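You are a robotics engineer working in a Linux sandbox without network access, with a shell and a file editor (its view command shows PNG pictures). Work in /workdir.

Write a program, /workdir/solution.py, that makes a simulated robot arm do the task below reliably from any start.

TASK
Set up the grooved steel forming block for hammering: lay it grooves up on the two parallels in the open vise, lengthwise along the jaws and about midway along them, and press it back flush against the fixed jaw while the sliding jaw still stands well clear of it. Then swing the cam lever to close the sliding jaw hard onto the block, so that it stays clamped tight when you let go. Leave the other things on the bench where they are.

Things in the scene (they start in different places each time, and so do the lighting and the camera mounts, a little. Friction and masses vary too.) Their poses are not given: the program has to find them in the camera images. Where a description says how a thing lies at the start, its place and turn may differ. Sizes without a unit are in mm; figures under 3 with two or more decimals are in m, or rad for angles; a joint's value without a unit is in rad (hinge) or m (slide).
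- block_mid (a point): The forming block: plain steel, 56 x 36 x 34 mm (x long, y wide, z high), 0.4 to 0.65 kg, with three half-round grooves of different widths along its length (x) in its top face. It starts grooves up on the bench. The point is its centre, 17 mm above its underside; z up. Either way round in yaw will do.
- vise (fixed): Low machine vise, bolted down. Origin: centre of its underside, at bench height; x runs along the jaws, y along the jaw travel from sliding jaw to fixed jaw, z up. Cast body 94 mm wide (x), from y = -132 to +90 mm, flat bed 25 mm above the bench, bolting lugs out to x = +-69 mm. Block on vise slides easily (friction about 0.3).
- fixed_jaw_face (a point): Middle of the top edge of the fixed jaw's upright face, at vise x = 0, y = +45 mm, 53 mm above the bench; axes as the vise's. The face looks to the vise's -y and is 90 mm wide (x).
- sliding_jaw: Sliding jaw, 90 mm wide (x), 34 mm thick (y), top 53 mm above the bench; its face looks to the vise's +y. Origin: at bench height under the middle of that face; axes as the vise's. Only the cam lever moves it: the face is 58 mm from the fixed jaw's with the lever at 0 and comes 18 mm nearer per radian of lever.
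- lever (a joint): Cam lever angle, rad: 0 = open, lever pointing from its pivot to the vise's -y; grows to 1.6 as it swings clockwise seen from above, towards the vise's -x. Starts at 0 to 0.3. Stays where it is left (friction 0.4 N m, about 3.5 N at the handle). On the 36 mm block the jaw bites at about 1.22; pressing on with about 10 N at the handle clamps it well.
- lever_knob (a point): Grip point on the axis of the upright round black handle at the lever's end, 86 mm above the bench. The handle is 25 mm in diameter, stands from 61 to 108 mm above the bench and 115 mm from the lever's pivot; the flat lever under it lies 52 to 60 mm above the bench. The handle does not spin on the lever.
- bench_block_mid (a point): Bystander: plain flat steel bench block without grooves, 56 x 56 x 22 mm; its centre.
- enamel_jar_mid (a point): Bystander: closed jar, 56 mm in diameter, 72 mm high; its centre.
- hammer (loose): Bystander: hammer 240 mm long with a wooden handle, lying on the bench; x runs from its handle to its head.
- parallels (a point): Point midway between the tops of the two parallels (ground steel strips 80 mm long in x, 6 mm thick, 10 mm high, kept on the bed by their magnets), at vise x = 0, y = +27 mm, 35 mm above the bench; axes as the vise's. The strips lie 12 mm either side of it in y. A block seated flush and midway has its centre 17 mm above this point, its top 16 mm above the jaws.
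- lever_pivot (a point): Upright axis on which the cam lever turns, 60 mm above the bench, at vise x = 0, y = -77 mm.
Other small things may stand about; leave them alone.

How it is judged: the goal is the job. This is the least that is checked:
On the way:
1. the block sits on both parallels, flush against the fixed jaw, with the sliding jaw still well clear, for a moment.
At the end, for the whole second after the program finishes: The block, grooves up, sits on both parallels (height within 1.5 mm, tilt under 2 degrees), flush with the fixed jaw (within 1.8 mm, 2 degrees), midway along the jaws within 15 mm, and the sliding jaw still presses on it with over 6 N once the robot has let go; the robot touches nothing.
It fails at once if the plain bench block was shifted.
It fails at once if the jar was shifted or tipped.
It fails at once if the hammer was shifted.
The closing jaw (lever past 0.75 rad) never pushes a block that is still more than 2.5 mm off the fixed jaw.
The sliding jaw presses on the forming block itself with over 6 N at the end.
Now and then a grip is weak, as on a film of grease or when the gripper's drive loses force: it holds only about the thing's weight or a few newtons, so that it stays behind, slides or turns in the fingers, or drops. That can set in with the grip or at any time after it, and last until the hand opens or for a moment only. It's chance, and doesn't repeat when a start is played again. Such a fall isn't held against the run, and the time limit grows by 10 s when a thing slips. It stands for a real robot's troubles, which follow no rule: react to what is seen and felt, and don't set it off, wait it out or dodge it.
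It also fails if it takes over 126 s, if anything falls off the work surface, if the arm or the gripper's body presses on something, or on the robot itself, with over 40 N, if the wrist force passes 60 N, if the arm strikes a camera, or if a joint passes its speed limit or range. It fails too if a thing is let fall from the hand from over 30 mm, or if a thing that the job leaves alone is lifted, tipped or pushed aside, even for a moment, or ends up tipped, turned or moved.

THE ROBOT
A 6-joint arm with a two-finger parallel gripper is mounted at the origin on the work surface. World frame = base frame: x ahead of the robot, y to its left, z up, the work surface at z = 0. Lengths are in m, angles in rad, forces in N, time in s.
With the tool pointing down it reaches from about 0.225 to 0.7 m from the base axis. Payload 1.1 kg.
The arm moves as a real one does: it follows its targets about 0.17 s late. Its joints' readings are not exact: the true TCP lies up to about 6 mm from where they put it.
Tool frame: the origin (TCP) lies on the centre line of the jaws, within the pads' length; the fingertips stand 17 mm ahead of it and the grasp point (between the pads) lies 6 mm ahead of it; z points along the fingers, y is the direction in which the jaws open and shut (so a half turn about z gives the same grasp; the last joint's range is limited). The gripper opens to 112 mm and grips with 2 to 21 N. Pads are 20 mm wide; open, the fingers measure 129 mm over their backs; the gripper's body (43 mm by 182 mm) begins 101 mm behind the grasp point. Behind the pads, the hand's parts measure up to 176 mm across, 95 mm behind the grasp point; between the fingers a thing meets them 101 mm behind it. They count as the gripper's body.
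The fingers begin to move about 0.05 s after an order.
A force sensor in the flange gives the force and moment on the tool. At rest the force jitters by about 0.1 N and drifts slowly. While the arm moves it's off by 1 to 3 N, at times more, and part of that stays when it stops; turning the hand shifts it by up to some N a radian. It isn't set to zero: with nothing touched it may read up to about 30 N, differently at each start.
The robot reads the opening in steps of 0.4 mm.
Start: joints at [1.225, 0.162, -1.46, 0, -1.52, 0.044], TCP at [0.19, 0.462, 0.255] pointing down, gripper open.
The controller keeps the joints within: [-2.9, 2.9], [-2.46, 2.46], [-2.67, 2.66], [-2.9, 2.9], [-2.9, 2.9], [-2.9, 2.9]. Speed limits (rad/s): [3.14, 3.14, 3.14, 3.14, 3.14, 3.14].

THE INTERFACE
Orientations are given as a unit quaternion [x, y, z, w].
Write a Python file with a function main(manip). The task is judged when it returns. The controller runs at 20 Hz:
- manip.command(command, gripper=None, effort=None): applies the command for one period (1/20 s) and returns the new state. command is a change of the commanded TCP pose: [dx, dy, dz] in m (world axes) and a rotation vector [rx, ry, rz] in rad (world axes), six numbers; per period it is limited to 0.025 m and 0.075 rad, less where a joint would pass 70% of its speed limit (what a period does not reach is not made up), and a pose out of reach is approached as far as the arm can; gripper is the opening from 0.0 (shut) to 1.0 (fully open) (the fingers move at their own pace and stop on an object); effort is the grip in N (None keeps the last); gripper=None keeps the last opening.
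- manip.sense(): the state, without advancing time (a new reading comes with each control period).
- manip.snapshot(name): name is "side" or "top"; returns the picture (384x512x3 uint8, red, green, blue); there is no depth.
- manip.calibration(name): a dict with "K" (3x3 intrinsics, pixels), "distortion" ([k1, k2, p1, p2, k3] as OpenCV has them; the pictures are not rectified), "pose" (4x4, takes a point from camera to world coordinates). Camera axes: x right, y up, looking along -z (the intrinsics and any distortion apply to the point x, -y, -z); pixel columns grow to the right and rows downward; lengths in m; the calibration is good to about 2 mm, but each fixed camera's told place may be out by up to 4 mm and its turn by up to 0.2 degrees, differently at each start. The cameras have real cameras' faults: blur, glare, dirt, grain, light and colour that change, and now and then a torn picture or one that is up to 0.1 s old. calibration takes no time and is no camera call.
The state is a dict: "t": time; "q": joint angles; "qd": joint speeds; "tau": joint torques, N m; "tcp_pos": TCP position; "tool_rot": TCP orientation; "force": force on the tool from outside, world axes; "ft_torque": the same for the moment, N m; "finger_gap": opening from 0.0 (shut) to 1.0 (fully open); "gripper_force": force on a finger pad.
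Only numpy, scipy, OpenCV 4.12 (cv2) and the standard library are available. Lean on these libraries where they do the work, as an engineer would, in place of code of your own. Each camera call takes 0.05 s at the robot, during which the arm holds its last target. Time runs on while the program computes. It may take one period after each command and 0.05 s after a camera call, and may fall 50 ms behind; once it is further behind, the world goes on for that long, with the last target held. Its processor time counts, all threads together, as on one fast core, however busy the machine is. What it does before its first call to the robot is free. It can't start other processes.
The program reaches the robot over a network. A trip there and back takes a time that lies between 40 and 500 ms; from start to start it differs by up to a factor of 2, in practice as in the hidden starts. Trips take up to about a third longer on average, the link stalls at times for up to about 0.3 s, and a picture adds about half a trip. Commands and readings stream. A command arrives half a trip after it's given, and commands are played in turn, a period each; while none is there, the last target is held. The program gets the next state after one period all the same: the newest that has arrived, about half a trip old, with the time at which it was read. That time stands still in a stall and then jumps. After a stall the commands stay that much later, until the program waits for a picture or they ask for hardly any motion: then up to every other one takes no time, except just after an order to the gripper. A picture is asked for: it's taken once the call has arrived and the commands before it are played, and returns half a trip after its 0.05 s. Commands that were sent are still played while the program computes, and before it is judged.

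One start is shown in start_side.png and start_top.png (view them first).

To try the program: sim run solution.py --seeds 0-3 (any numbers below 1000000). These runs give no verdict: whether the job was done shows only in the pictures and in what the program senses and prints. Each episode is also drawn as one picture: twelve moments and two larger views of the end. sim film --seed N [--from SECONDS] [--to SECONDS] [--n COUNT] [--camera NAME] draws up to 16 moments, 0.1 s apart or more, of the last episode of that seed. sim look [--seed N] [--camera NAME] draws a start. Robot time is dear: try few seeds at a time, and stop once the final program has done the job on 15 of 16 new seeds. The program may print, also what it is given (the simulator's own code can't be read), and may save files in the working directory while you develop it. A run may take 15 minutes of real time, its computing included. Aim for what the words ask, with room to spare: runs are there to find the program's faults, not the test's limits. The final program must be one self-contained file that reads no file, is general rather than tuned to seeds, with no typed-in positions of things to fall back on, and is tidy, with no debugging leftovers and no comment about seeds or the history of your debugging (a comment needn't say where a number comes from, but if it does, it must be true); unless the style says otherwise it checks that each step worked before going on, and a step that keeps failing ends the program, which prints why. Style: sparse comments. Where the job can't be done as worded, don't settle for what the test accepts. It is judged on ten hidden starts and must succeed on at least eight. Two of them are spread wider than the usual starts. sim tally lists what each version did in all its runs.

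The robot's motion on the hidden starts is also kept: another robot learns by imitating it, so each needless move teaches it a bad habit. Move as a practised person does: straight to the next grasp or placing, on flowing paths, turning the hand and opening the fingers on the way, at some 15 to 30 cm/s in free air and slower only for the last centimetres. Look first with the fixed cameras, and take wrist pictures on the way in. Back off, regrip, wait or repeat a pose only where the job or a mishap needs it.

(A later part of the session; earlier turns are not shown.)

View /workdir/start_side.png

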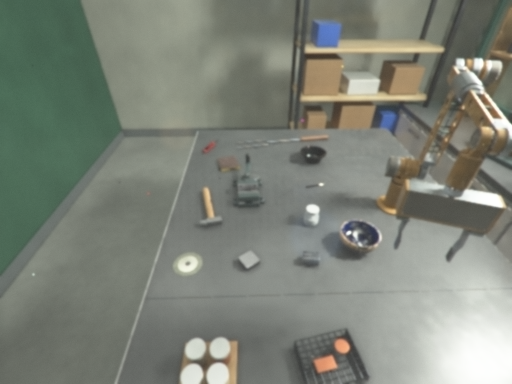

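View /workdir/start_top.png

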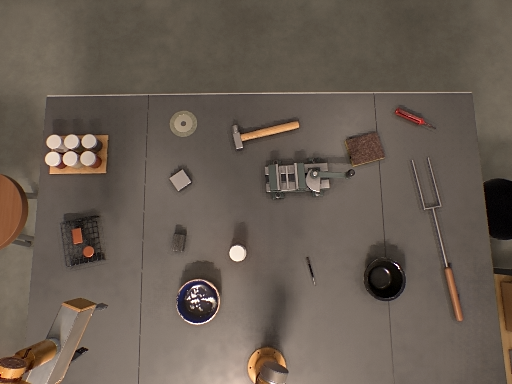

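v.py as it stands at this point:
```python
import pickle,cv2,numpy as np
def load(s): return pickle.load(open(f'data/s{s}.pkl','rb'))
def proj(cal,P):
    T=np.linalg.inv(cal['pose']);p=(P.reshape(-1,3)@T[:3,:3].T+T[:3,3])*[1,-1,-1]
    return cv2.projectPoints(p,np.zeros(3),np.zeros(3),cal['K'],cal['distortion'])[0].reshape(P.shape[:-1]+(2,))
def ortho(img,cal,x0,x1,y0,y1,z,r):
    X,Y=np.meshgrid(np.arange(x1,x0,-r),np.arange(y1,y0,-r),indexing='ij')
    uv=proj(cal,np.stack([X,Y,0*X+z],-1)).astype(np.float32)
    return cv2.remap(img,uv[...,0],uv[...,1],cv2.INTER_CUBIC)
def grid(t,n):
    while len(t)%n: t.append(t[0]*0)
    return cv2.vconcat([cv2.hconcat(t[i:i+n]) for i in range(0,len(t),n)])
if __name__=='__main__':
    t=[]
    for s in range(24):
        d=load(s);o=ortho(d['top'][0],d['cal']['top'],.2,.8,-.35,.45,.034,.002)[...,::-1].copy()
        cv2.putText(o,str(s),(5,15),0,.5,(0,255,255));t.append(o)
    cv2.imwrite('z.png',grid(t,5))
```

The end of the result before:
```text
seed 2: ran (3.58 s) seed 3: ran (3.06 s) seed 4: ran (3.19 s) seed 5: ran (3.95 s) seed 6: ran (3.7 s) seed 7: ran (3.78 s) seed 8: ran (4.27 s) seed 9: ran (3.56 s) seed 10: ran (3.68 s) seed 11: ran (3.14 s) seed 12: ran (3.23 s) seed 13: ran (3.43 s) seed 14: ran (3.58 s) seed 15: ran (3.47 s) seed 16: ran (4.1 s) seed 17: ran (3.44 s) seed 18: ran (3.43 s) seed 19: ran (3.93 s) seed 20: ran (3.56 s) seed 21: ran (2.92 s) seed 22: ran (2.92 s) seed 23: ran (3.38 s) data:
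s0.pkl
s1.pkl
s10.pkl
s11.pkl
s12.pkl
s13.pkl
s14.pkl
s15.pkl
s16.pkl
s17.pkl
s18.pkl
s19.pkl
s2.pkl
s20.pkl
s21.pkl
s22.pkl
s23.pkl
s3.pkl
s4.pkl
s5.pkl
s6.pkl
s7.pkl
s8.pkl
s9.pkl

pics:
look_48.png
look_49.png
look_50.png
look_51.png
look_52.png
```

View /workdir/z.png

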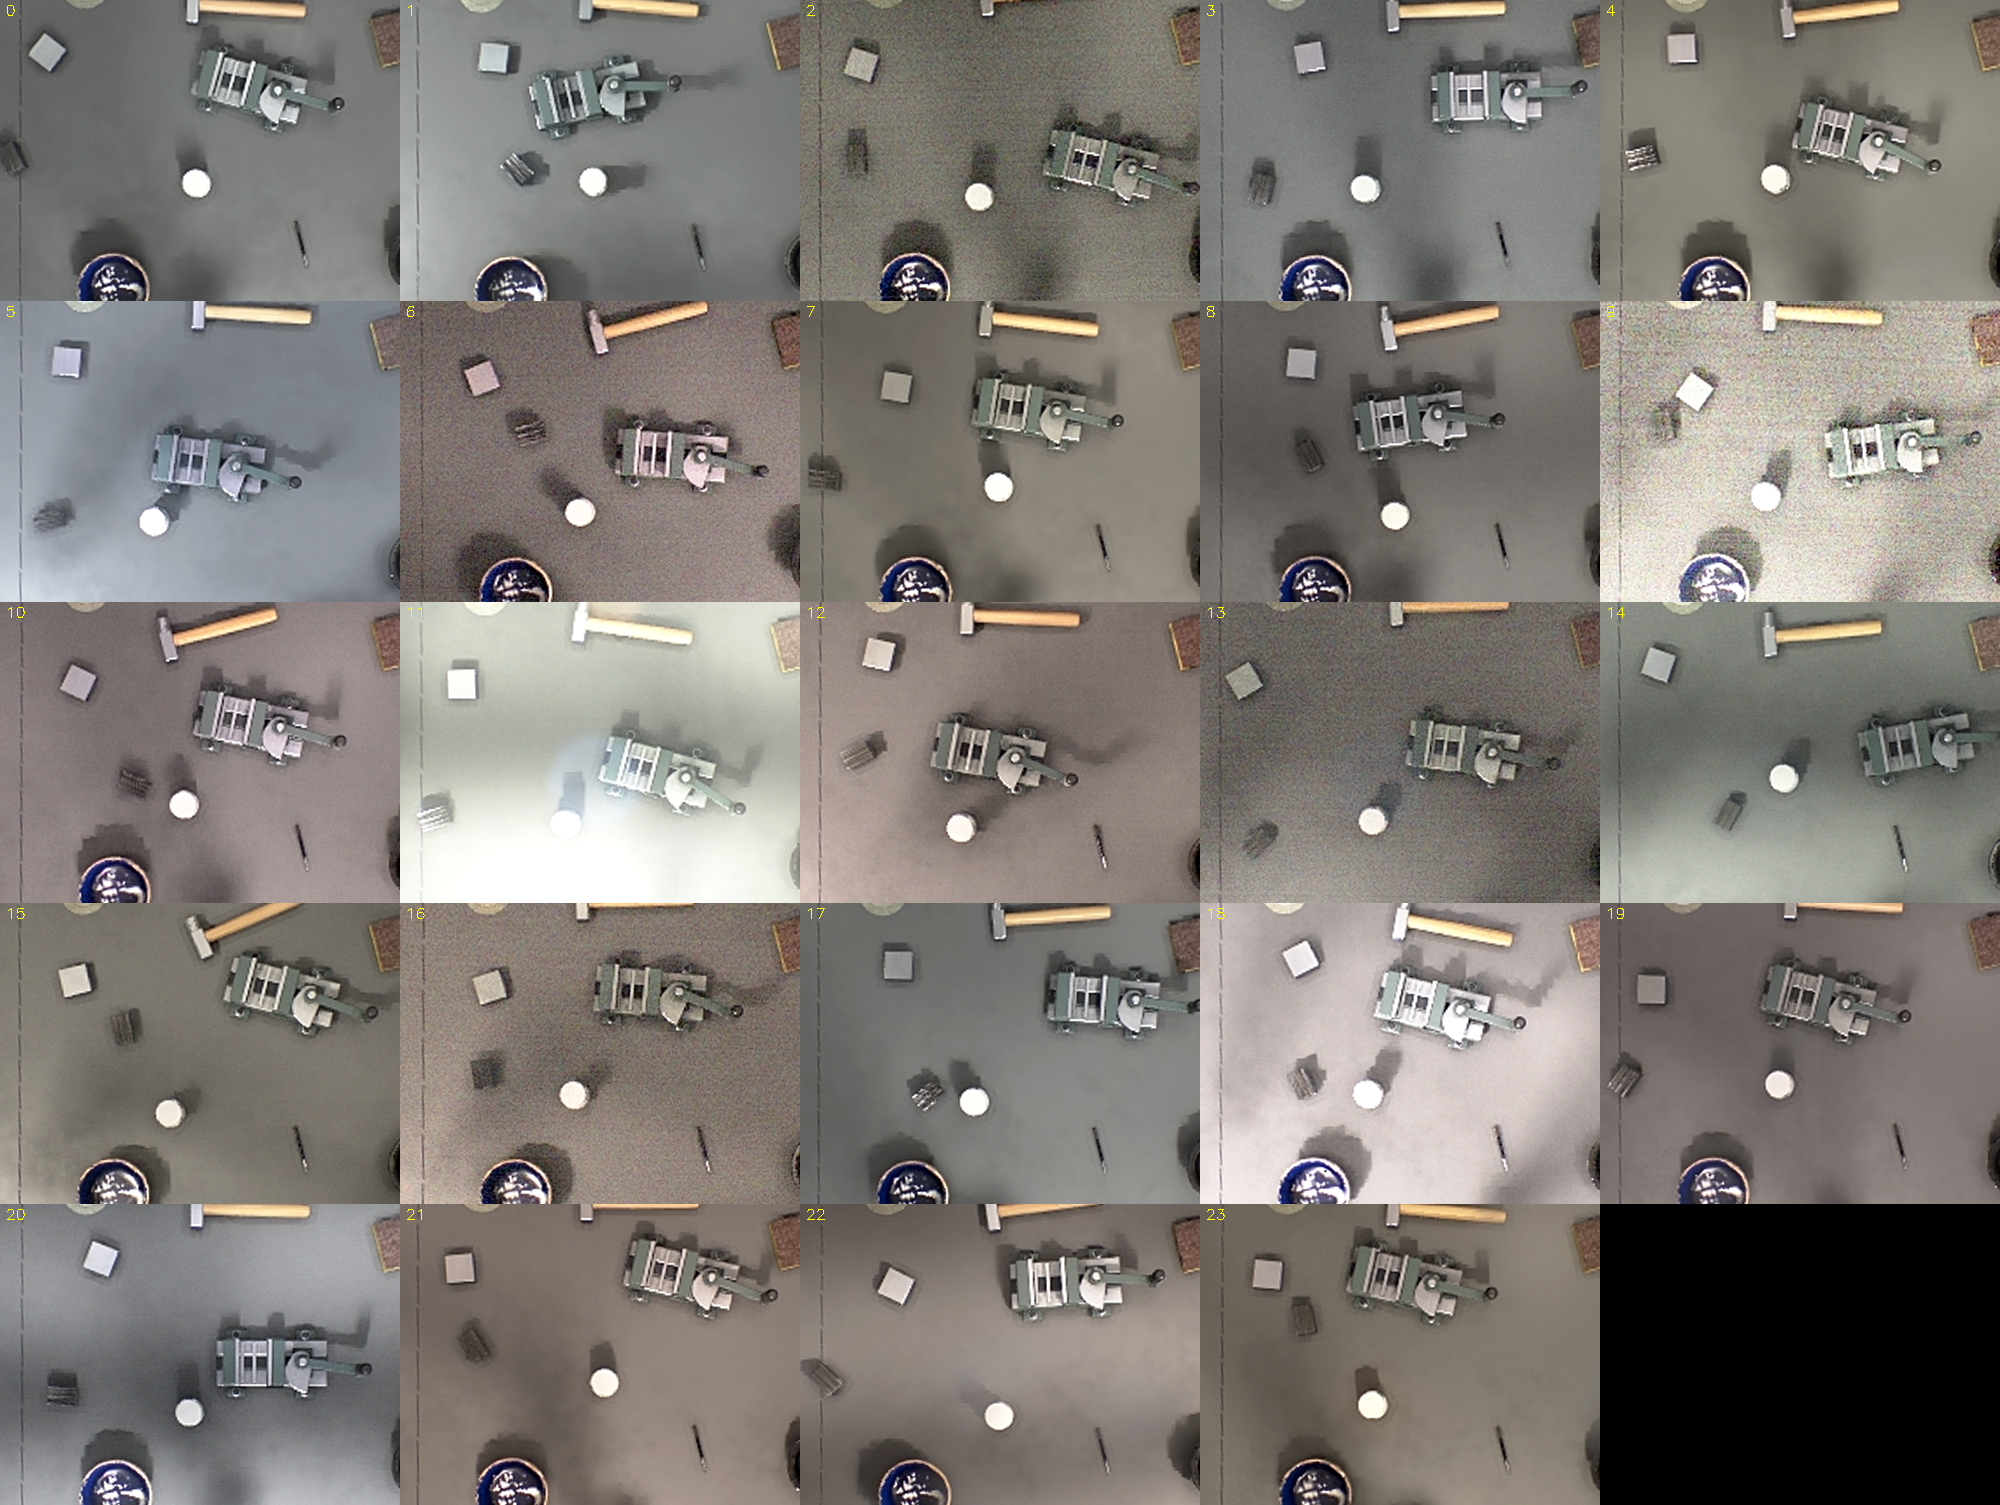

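```bash
cd /workdir; cat > v2.py <<'E'
from v import *
px=[(12,157),(517,168),(857,157),(1262,188),(1642,157),(50,518),(527,430),(824,477),(1309,456),(1666,423),(134,782),(435,817),(858,755),(1258,841),(1728,813),(123,1028),(485,1074),(927,1096),(1304,1081),(1625,1080),(62,1394),(473,1342),(824,1379),(1303,1319)]
B=[(.8-.002*(v%301),.45-.002*(u%400)) for u,v in px]
if __name__=='__main__':
  t=[]
  for s in range(24):
    d=load(s);x,y=B[s]
    for n,z in(('top',.034),('side',.017)):
        im=np.mean(d[n],0).astype(np.float32)
        u,v=proj(d['cal'][n],np.array([[x,y,z]]))[0].round().astype(int)
        c=im[v-20:v+20,u-20:u+20].mean(2);lo,hi=c.min(),np.percentile(c,98)
        c=np.clip((c-lo)/(hi-lo)*230,0,255).astype(np.uint8)
        o=cv2.resize(c,None,fx=6,fy=6,interpolation=cv2.INTER_CUBIC)
        cv2.putText(o,str(s),(5,15),0,.5,255);t.append(o)
  cv2.imwrite('z.png',grid(t,8))
E
python3 v2.py
```

View /workdir/z.png

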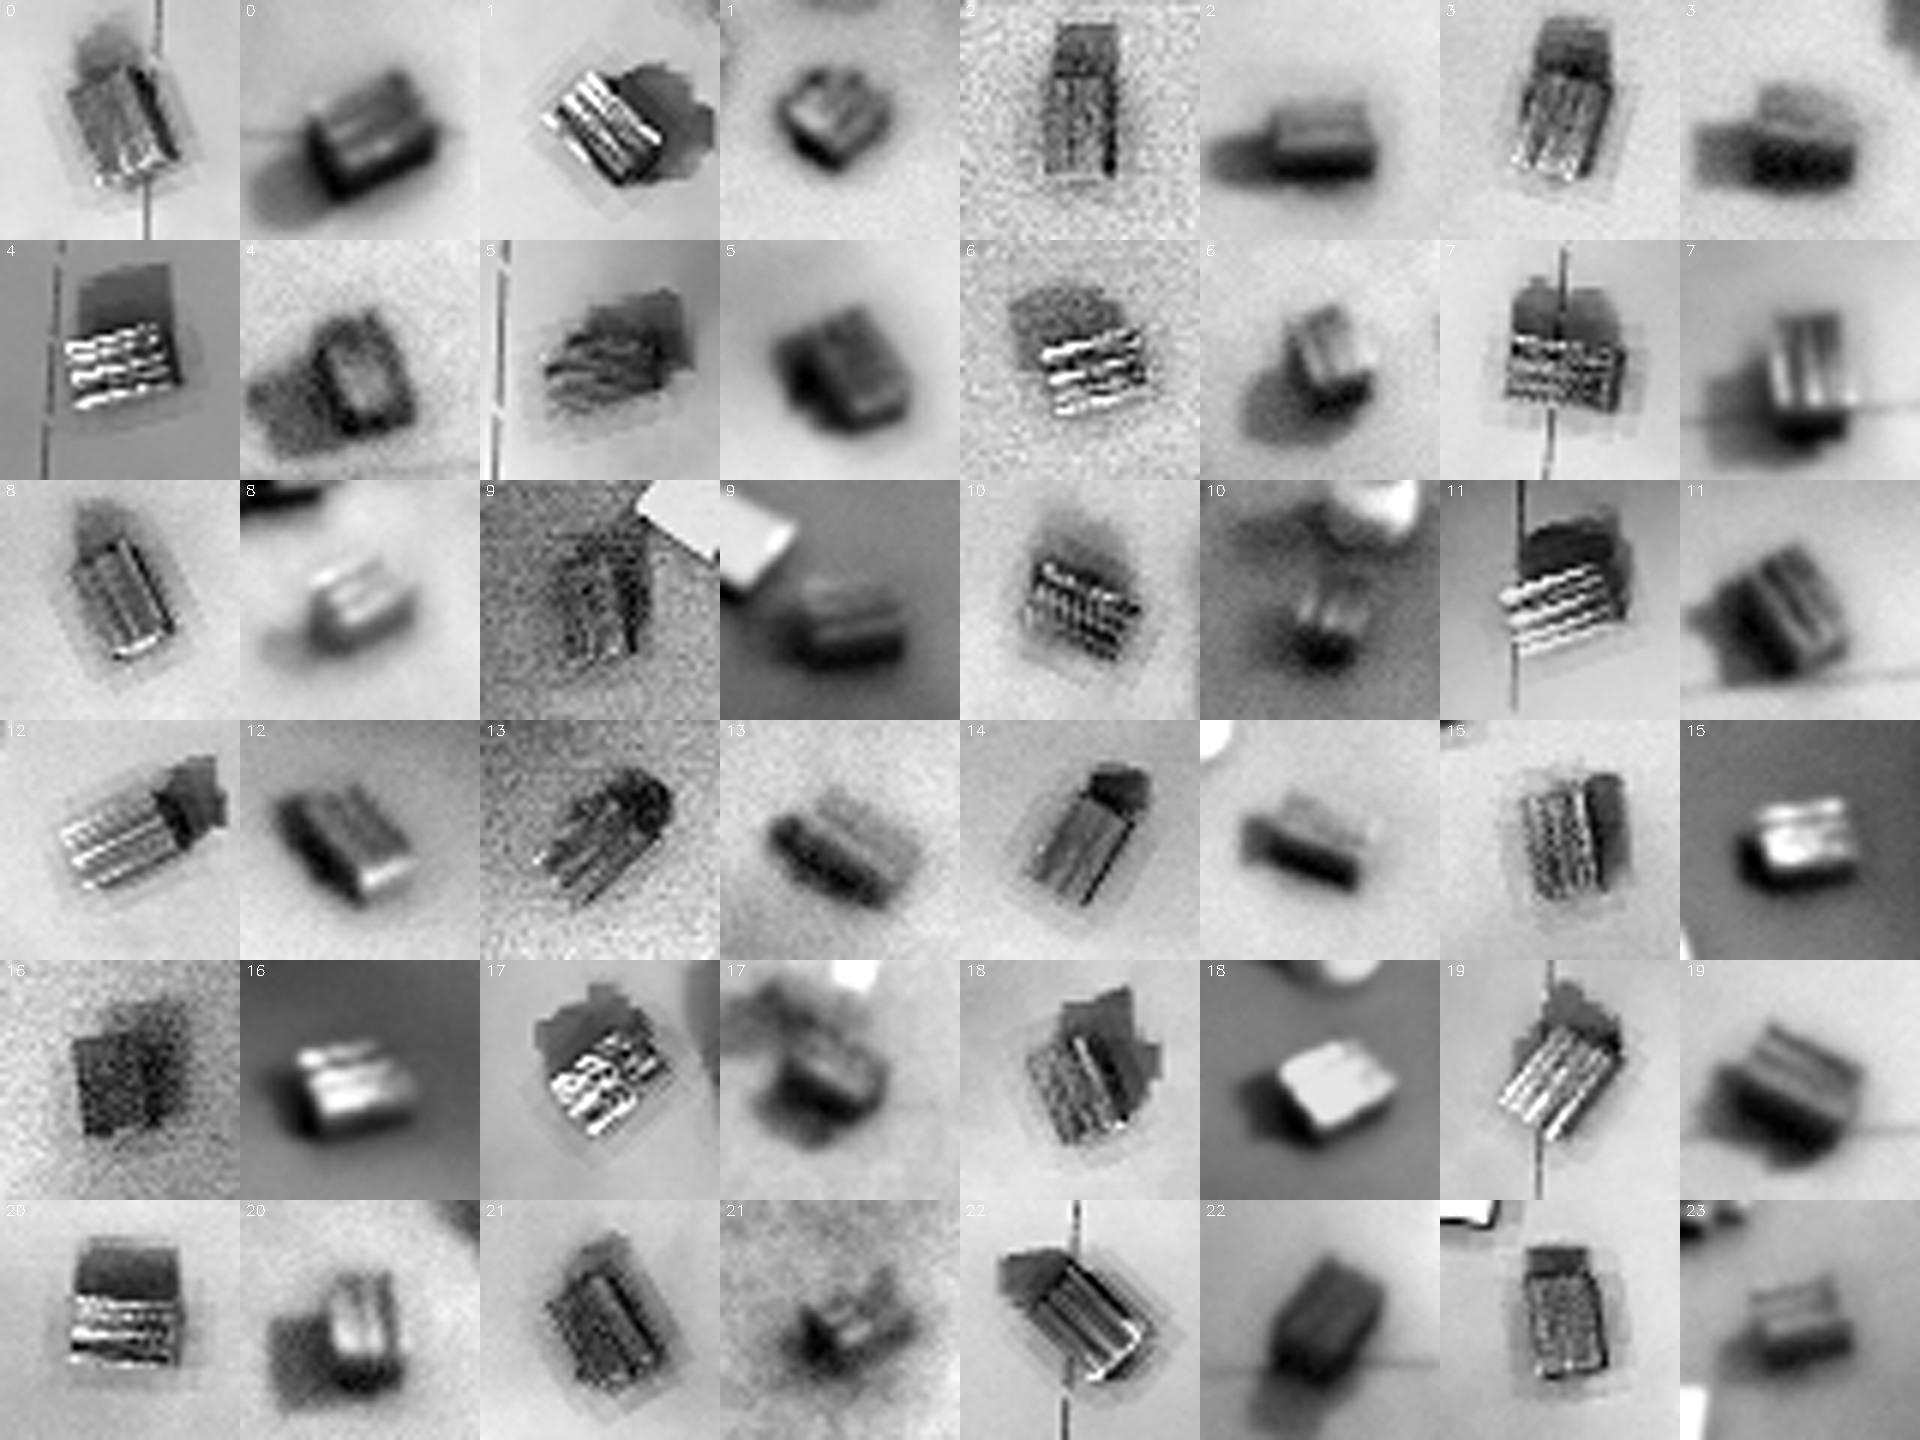

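```bash
cd /workdir; cat > v3.py <<'E'
from v import *
t=[]
for s,(x,y) in ((20,(.51,-.1)),(3,(.61,-.15)),(8,(.56,.0)),(12,(.5,.05))):
    d=load(s);im=np.mean(d['top'],0).astype(np.uint8)
    o=ortho(im,d['cal']['top'],x-.11,x+.11,y-.2,y+.18,.053,.0004)[...,::-1]
    t.append(cv2.convertScaleAbs(o,alpha=1.4))
t=[o[:548,:948] for o in t]
cv2.imwrite('z.png',grid(t,2))
E
python3 v3.py
```

View /workdir/z.png

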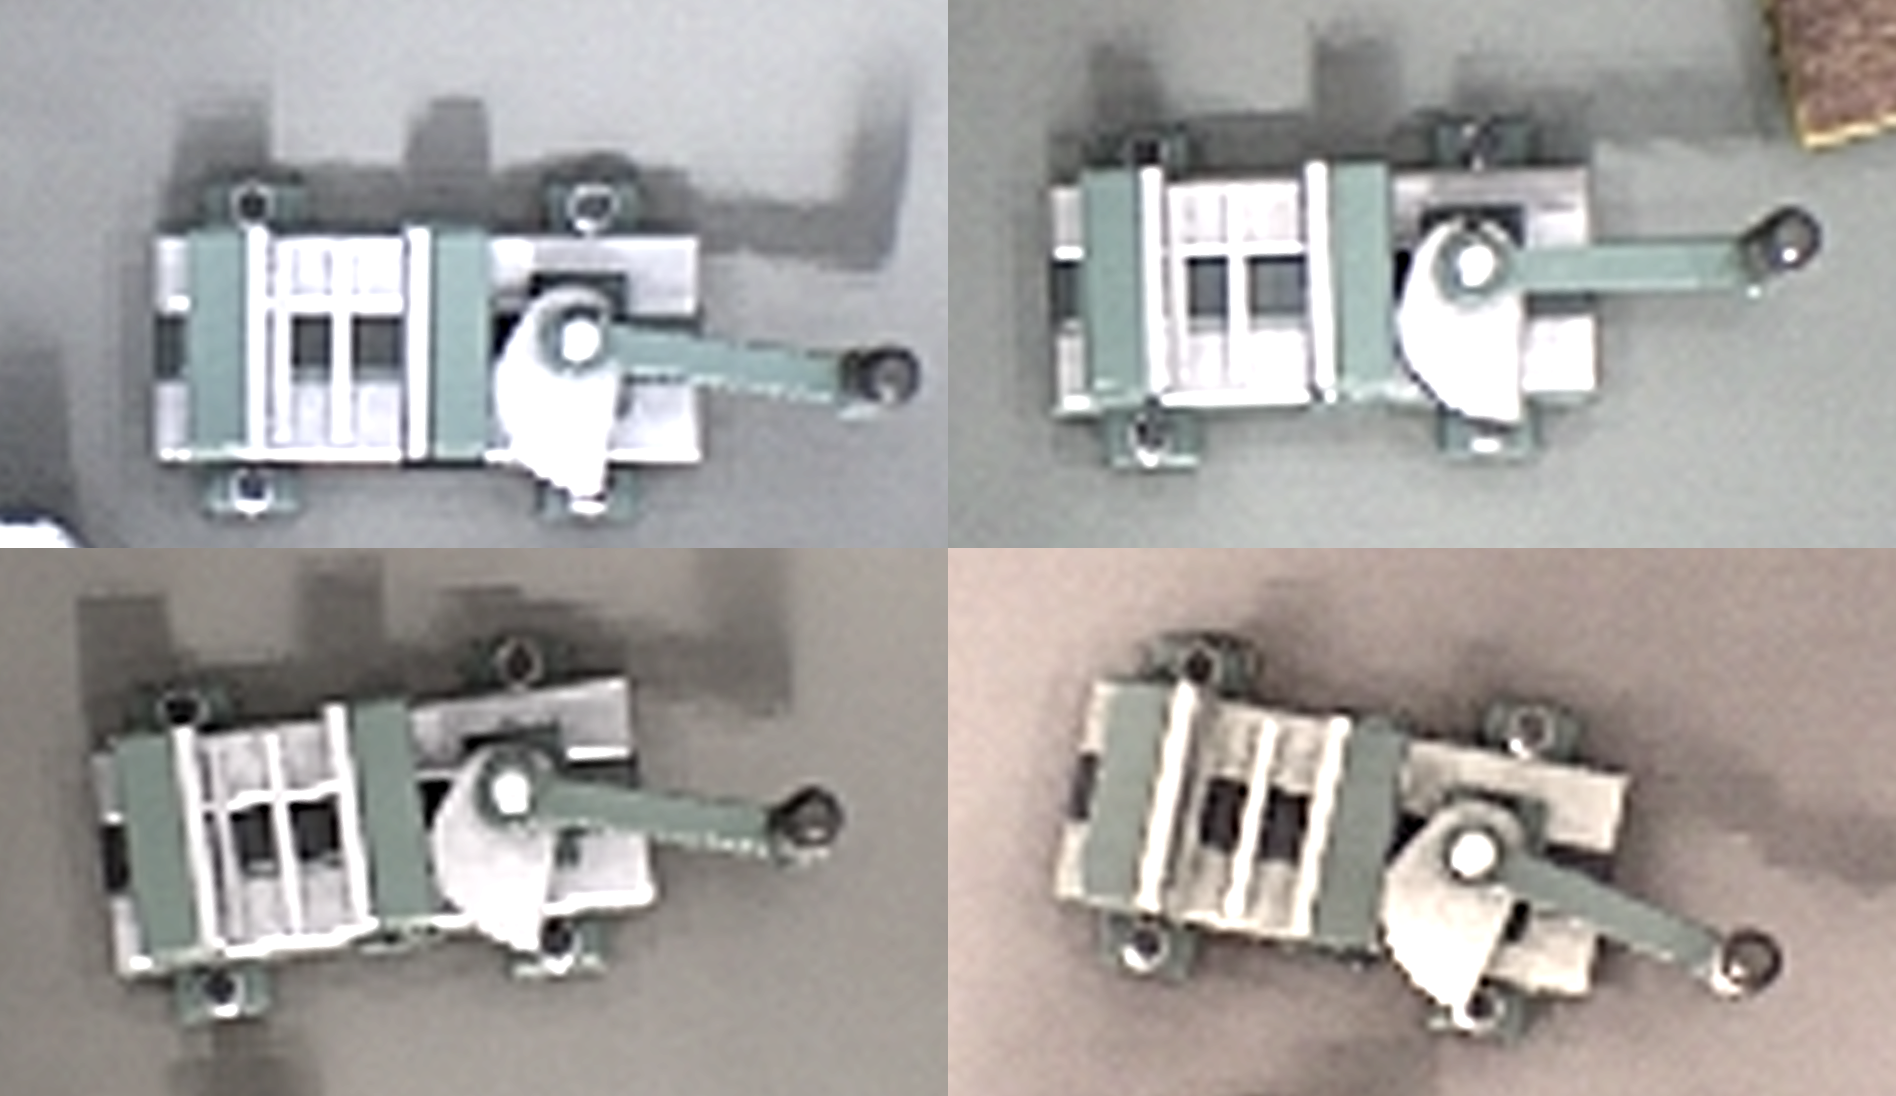

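```bash
cd /workdir; cat > per.py <<'E'
import cv2
import numpy as np
from scipy.ndimage import maximum_filter
from scipy.optimize import least_squares
from scipy.spatial.transform import Rotation
from scipy.special import expit

cv2.setNumThreads(1)

MM = 1e-3
BLOCK = np.array([56, 36, 34]) * MM
JAW_Y, JAW_TOP, SEAT_Z = 45 * MM, 53 * MM, 35 * MM
JAW_GAP, CAM_RISE = 58 * MM, 18 * MM
PIVOT_Y, LEVER_LEN, KNOB_DIA = -77 * MM, 115 * MM, 25 * MM
REACH = (0.2, 0.75)


class Failure(Exception):
    pass


def rot2(a):
    c, s = np.cos(a), np.sin(a)
    return np.array([[c, -s], [s, c]])


def wrap(a, period=2 * np.pi):
    return (a + period / 2) % period - period / 2


def rect(x0, x1, y0, y1):
    return np.array([[x0, y0], [x1, y0], [x1, y1], [x0, y1]], float)


def disc(x, y, r):
    a = np.arange(10) * np.pi / 5
    return np.c_[x + r * np.cos(a), y + r * np.sin(a)]


def at_height(xy, z):
    return np.c_[xy, np.broadcast_to(z, len(xy))]


class View:
    """A picture with its calibration."""

    def __init__(self, image, cal):
        self.image = np.asarray(image, np.float32)
        self.K, self.dist = np.asarray(cal["K"], float), np.asarray(cal["distortion"], float)
        pose = np.asarray(cal["pose"], float)
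        self.eye, self.R = pose[:3, 3], pose[:3, :3] * [1, -1, -1]

    def project(self, points):
        p = (points - self.eye) @ self.R
        return cv2.projectPoints(p, np.zeros(3), np.zeros(3), self.K, self.dist)[0][:, 0]

    def plan(self, z, cell):
        """The picture redrawn on the plane at height z: column = x, row = y. Also returns pixel 0's place."""
        corner = np.array([0.0, -REACH[1]])
        plane = self.R.T @ np.c_[[cell, 0, 0], [0, cell, 0], np.r_[corner, z] - self.eye]
        size = (int(0.85 / cell), int(2 * REACH[1] / cell))
        maps = cv2.initUndistortRectifyMap(self.K, self.dist, np.linalg.inv(plane), np.eye(3), size, cv2.CV_32FC1)
        return cv2.remap(self.image, *maps, cv2.INTER_LINEAR, borderMode=cv2.BORDER_REPLICATE), corner


class Patch:
    """Part of a picture, to be explained as a sum of flat-shaded convex shapes."""

    def __init__(self, view, outline, blur, soft):
        self.view, self.soft = view, soft
        mask = np.zeros(view.image.shape[:2], np.uint8)
        cv2.fillConvexPoly(mask, cv2.convexHull(view.project(outline).round().astype(np.int32)), 1)
        v, u = np.nonzero(mask)
        self.pixels = np.array([u, v, np.ones_like(u)], np.float32)
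        self.values = np.log(cv2.GaussianBlur(view.image, (0, 0), blur)[v, u] + 10)
        du, dv = (u - u.mean()) / u.std(), (v - v.mean()) / v.std()
        self.ramp = np.array([du, dv, du * dv, du * du, dv * dv], np.float32)

    def cover(self, uv, soft=1.0):
        hull = cv2.convexHull(uv.astype(np.float32))[:, 0]
        edge = np.concatenate([hull[1:], hull[:1]]) - hull
        n = edge[:, ::-1] * np.float32([-1, 1]) / (np.hypot(edge[:, :1], edge[:, 1:]) + 1e-9)
        lines = np.column_stack([n, -(n * hull).sum(1)])
        return 0.5 + 0.5 * np.tanh((lines @ self.pixels).min(0) / (self.soft * soft))

    def layers(self, shapes):
        """Visible share of each pixel per material, for (material, corners) listed front to back."""
        uv = self.view.project(np.concatenate([c for _, c in shapes]))
        share, free, i = {}, 1.0, 0
        for name, corners in shapes:
            seen = free * self.cover(uv[i:i + len(corners)])
            share[name] = share.get(name, 0) + seen
            free, i = free - seen, i + len(corners)
        return share, free

    def shade(self, basis, values):
        A = np.vstack([basis, self.ramp, self.pixels[2]]).astype(float)
        tones = np.linalg.solve(A @ A.T + 0.02 * np.eye(len(A)), A @ (values - values.mean(0)))
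        return values - values.mean(0) - A.T @ tones, tones


def vise_shapes(x, y, yaw, lever):
    def fixed(outline, z):
        return at_height(outline * MM @ rot2(yaw).T + [x, y], z * MM)

    def turned(outline, z):
        return fixed(outline @ rot2(-lever).T + [0, PIVOT_Y / MM], z)

    face = (JAW_Y - JAW_GAP + CAM_RISE * lever) / MM
    a = np.linspace(-1.3, 1.8, 9)
    cam = np.c_[-np.sin(a), np.cos(a)] * np.maximum(30 + 17 * a, 19)[:, None]
    knob = disc(0, -LEVER_LEN / MM, 12.7)
    return [
        ("knob", np.vstack([turned(knob, 61), turned(knob, 106)])),
        ("pin", turned(disc(0, 0, 7), 66)),
        ("lever", turned(disc(0, 0, 16), 60)),
        ("lever", turned(rect(-10, 10, -120, 0), 60)),
        ("cam", turned(cam, 50)),
        ("plate", fixed(rect(-45, 45, 45, 53), 53)),
        ("plate", fixed(rect(-45, 45, face - 8, face), 53)),
        ("jaw", fixed(rect(-45, 45, 53, 78), 53)),
        ("jaw", fixed(rect(-45, 45, face - 34, face - 8), 53)),
        ("parallel", fixed(rect(-40, 40, 12, 18), 35)),
        ("parallel", fixed(rect(-40, 40, 36, 42), 35)),
        ("boss", fixed(rect(-28, 28, -97, -58), 32)),
        ("slot", fixed(rect(-12, 12, -132, 90), 25)),
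        ("bed", fixed(rect(-47, 47, -132, 90), 25)),
        ("lug", fixed(rect(-69, 69, 34, 72), 12)),
        ("lug", fixed(rect(-69, 69, -104, -66), 12)),
    ]


def vise_guess(top):
    """Coarse search for the jaws' and bed's light and dark pattern."""
    cell = 4 * MM
    plan, corner = top.plan(0.04, cell)
    grey = cv2.GaussianBlur(np.log(plan.mean(2) + 10), (0, 0), 0.8)
    pattern = np.full((240, 112), 0.4, np.float32)
    for tone, x, y0, y1 in [(0.8, 47, -132, 90), (0, 12, -132, 90), (1, 40, 12, 18), (0.9, 45, 36, 53),
                            (0.35, 45, 53, 78), (1, 45, -19, -11), (0.35, 45, -45, -19), (0.6, 28, -97, -52)]:
        pattern[y0 + 140:y1 + 140, 56 - x:56 + x] = tone
    pattern = cv2.GaussianBlur(cv2.resize(pattern, None, fx=0.25, fy=0.25, interpolation=cv2.INTER_AREA), (0, 0), 0.8)
    origin = np.array([56, 140]) / 4 - 0.5
    size = 300
    best = (-1, None)
    for yaw in np.arange(0, 2 * np.pi, np.pi / 24):
        M = np.c_[rot2(yaw), (np.array([0.4, 0]) - corner) / cell - rot2(yaw) @ [size / 2, size / 2]]
        turned = cv2.warpAffine(grey, M, (size, size), flags=cv2.INTER_LINEAR | cv2.WARP_INVERSE_MAP,
                                borderMode=cv2.BORDER_REPLICATE)
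        _, score, _, spot = cv2.minMaxLoc(cv2.matchTemplate(turned, pattern, cv2.TM_CCOEFF_NORMED))
        if score > best[0]:
            best = (score, np.r_[corner + cell * M @ np.r_[origin + spot, 1], wrap(yaw)])
    return best[1]


def fit(residual, start, step, rounds, **options):
    """Robust least squares with a given finite-difference step per parameter."""
    start, step = np.asarray(start, float), np.asarray(step, float)
    memo = {}

    def f(d):
        if d.tobytes() not in memo:
            memo.clear()
            memo[d.tobytes()] = residual(start + d * step)
        return memo[d.tobytes()]

    def jac(d):
        r = f(d)
        return np.column_stack([(residual(start + (d + 0.25 * e) * step) - r) / 0.25 for e in np.eye(len(d))])

    out = least_squares(f, np.zeros(len(start)), jac, max_nfev=rounds, x_scale=5.0, ftol=1e-3, **options)
    return start + out.x * step, out.cost


def find_vise(top, guess=None, levers=(0.0, 0.1, 0.2, 0.3, 0.4)):
    """Returns (x, y, yaw, lever) and the share of the picture's variance that the model explains."""
    guess = vise_guess(top) if guess is None else guess
    outline = np.vstack([vise_shapes(*guess, a)[0][1] for a in levers] +
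                        [at_height(rect(-0.075, 0.075, -0.14, 0.1) @ rot2(guess[2]).T + guess[:2], 0.02)])
    outline = np.vstack([outline + [*d, 0] for d in disc(0, 0, 0.01)])
    patch = Patch(top, outline, 0.7, 1.0)

    def residual(p):
        basis = list(patch.layers(vise_shapes(*p))[0].values())
        r = patch.shade(basis, patch.values)[0]
        grey = r.mean(1)
        return np.r_[grey, 2 * (r[:, 1] - r[:, 0])]

    start = min((np.r_[guess, a] for a in levers), key=lambda p: np.square(residual(p)).sum())
    spread = patch.values.mean(1).std()
    pose, _ = fit(residual, start, [MM, MM, 0.01, 0.015], 15, loss="soft_l1", f_scale=0.5 * spread)
    return pose, 1 - np.square(residual(pose)[:len(patch.values)]).mean() / spread ** 2
E
cat > t1.py <<'E'
from per import *
import v,time
t=[];P=[]
for s in range(24):
    d=v.load(s);top=View(np.mean(d['top'],0),d['cal']['top'])
    t0=time.process_time();g=vise_guess(top);t1=time.process_time();p,q=find_vise(top,g);t2=time.process_time()
    pa=[find_vise(View(i,d['cal']['top']),g)[0] for i in d['top']]
    print(s,g.round(3),p.round(4),round(q,2),((pa[0]-pa[1])*1e3).round(1),round(t1-t0,2),round(t2-t1,2))
    P.append(p)
    X,Y=np.meshgrid(np.arange(90,-90,-.25),np.arange(110,-220,-.25),indexing='ij')
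    W=np.stack([X,Y],-1)*MM@rot2(p[2]).T+p[:2]
    row=[]
    for z in(.053,.025):
        uv=top.project(at_height(W.reshape(-1,2),z)).reshape(W.shape).astype(np.float32)
        o=cv2.remap(top.image,uv,None,cv2.INTER_CUBIC);row.append(o/o.mean((0,1))*110)
    t.append(np.vstack(row))
np.save('vp.npy',P)
m=np.clip(np.mean(t,0),0,255).astype(np.uint8)[...,::-1].copy()
for y in range(-200,110,20):
    cv2.line(m,((110-y)*4,0),((110-y)*4,20),(0,255,255));cv2.putText(m,str(y),((110-y)*4-12,35),0,.4,(0,255,255))
for k,(n,c) in enumerate(vise_shapes(0,0,0,.15)):
    o=0 if c[0,2]>.04 else 720
    cv2.polylines(m,[np.c_[(110-c[:,1]/MM)*4,(90-c[:,0]/MM)*4+o].astype(np.int32)],True,(0,0,255))
cv2.imwrite('z.png',m)
E
OMP_NUM_THREADS=1 OPENBLAS_NUM_THREADS=1 python3 t1.py
```

View /workdir/z.png

```text
0 [ 0.631 -0.027 -0.262] [ 0.6345 -0.028  -0.2809 -0.0158] 0.71 [-0.   0.   0.   0.4] 0.06 0.04
1 [0.838 0.05  1.571] [0.8444 0.052  1.5929 0.143 ] 0.29 [-0.1 -0.1  0.9 -4.5] 0.05 0.05
2 [ 0.475 -0.13  -0.262] [ 0.4776 -0.1319 -0.2375  0.0761] 0.66 [ 0.1 -0.  -1.7 -3.9] 0.05 0.03
3 [ 0.606 -0.102  0.   ] [ 0.6089 -0.102   0.0234 -0.0318] 0.72 [ 0.  -0.   0.4  0.9] 0.05 0.04
4 [ 0.531 -0.029 -0.262] [ 0.5315 -0.0289 -0.2412  0.1838] 0.68 [ 0.1 -0.   0.2  0.6] 0.05 0.03
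5 [ 0.478  0.056 -0.131] [ 0.4783  0.0552 -0.1226  0.1652] 0.58 [ 0.  -0.   0.1  0.8] 0.05 0.03
6 [ 0.49 -0.07  0.  ] [ 0.4936 -0.0716 -0.07    0.1886] 0.72 [-0.1 -0.   0.7 -2.6] 0.05 0.04
7 [ 0.602  0.141 -0.131] [ 0.604   0.1357 -0.1273  0.3359] 0.3 [ 0.3 -0.4 -4.8 -3.3] 0.05 0.08
8 [0.556 0.055 0.131] [0.5599 0.0522 0.1362 0.2498] 0.71 [-0.   0.   0.3  0.5] 0.05 0.03
9 [ 0.503 -0.093  0.131] [ 0.5042 -0.0919  0.133   0.0809] 0.65 [ 0.2 -0.1  3.   8. ] 0.05 0.03
10 [ 0.559 -0.032 -0.262] [ 0.5623 -0.0312 -0.2061  0.0406] 0.66 [0.  0.  0.1 0.7] 0.05 0.03
11 [ 0.466 -0.04  -0.262] [ 0.4674 -0.0437 -0.2563  0.2858] 0.84 [-0.3  0.  -0.7 -5.5] 0.05 0.03
12 [ 0.5    0.098 -0.131] [ 0.501   0.095  -0.1875  0.19  ] 0.63 [-0.   0.1 -0.3 -3.1] 0.05 0.04
13 [ 0.508 -0.053 -0.131] [ 0.5082 -0.0542 -0.1431  0.039 ] 0.7 [ 0.  -0.   1.6 -3. ] 0.05 0.03
14 [ 0.512 -0.163  0.262] [ 0.5118 -0.1628  0.1802  0.12  ] 0.63 [0.  0.  0.2 0.7] 0.05 0.04
15 [ 0.626 -0.092 -0.262] [ 0.6297 -0.0933 -0.2576  0.0749] 0.66 [-0.  -0.  -0.4  0.4] 0.05 0.03
16 [ 0.622 -0.026  0.   ] [ 0.6239 -0.0279 -0.0951  0.2797] 0.6 [ 0.2  0.  -0.5 -7.8] 0.05 0.05
17 [ 0.606 -0.138 -0.131] [ 0.6079 -0.1375 -0.0869  0.0332] 0.67 [-0.   0.   0.1 -0.2] 0.05 0.03
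18 [ 0.599  0.007 -0.262] [ 0.6006  0.0066 -0.2435  0.0177] 0.64 [ 0.1  0.  -0.6  2.4] 0.05 0.03
19 [ 0.611  0.037 -0.262] [ 0.6125  0.0348 -0.2496 -0.0094] 0.65 [-0.  -0.   0.  -0.6] 0.05 0.03
20 [ 0.482 -0.074  0.   ] [ 0.4828 -0.0725 -0.0012  0.122 ] 0.65 [-0.3  0.1 -1.  -4.6] 0.05 0.03
21 [ 0.663 -0.093 -0.262] [ 0.665  -0.0921 -0.2368  0.1101] 0.63 [-0.   0.  -0.  -0.3] 0.06 0.04
22 [ 0.642 -0.062  0.   ] [ 0.6435 -0.0606  0.0634  0.11  ] 0.73 [0.  0.  0.3 0.7] 0.05 0.04
23 [ 0.651  0.063 -0.262] [ 0.6528  0.063  -0.2245 -0.0079] 0.63 [-0.   0.   0.2  0.3] 0.06 0.03
```

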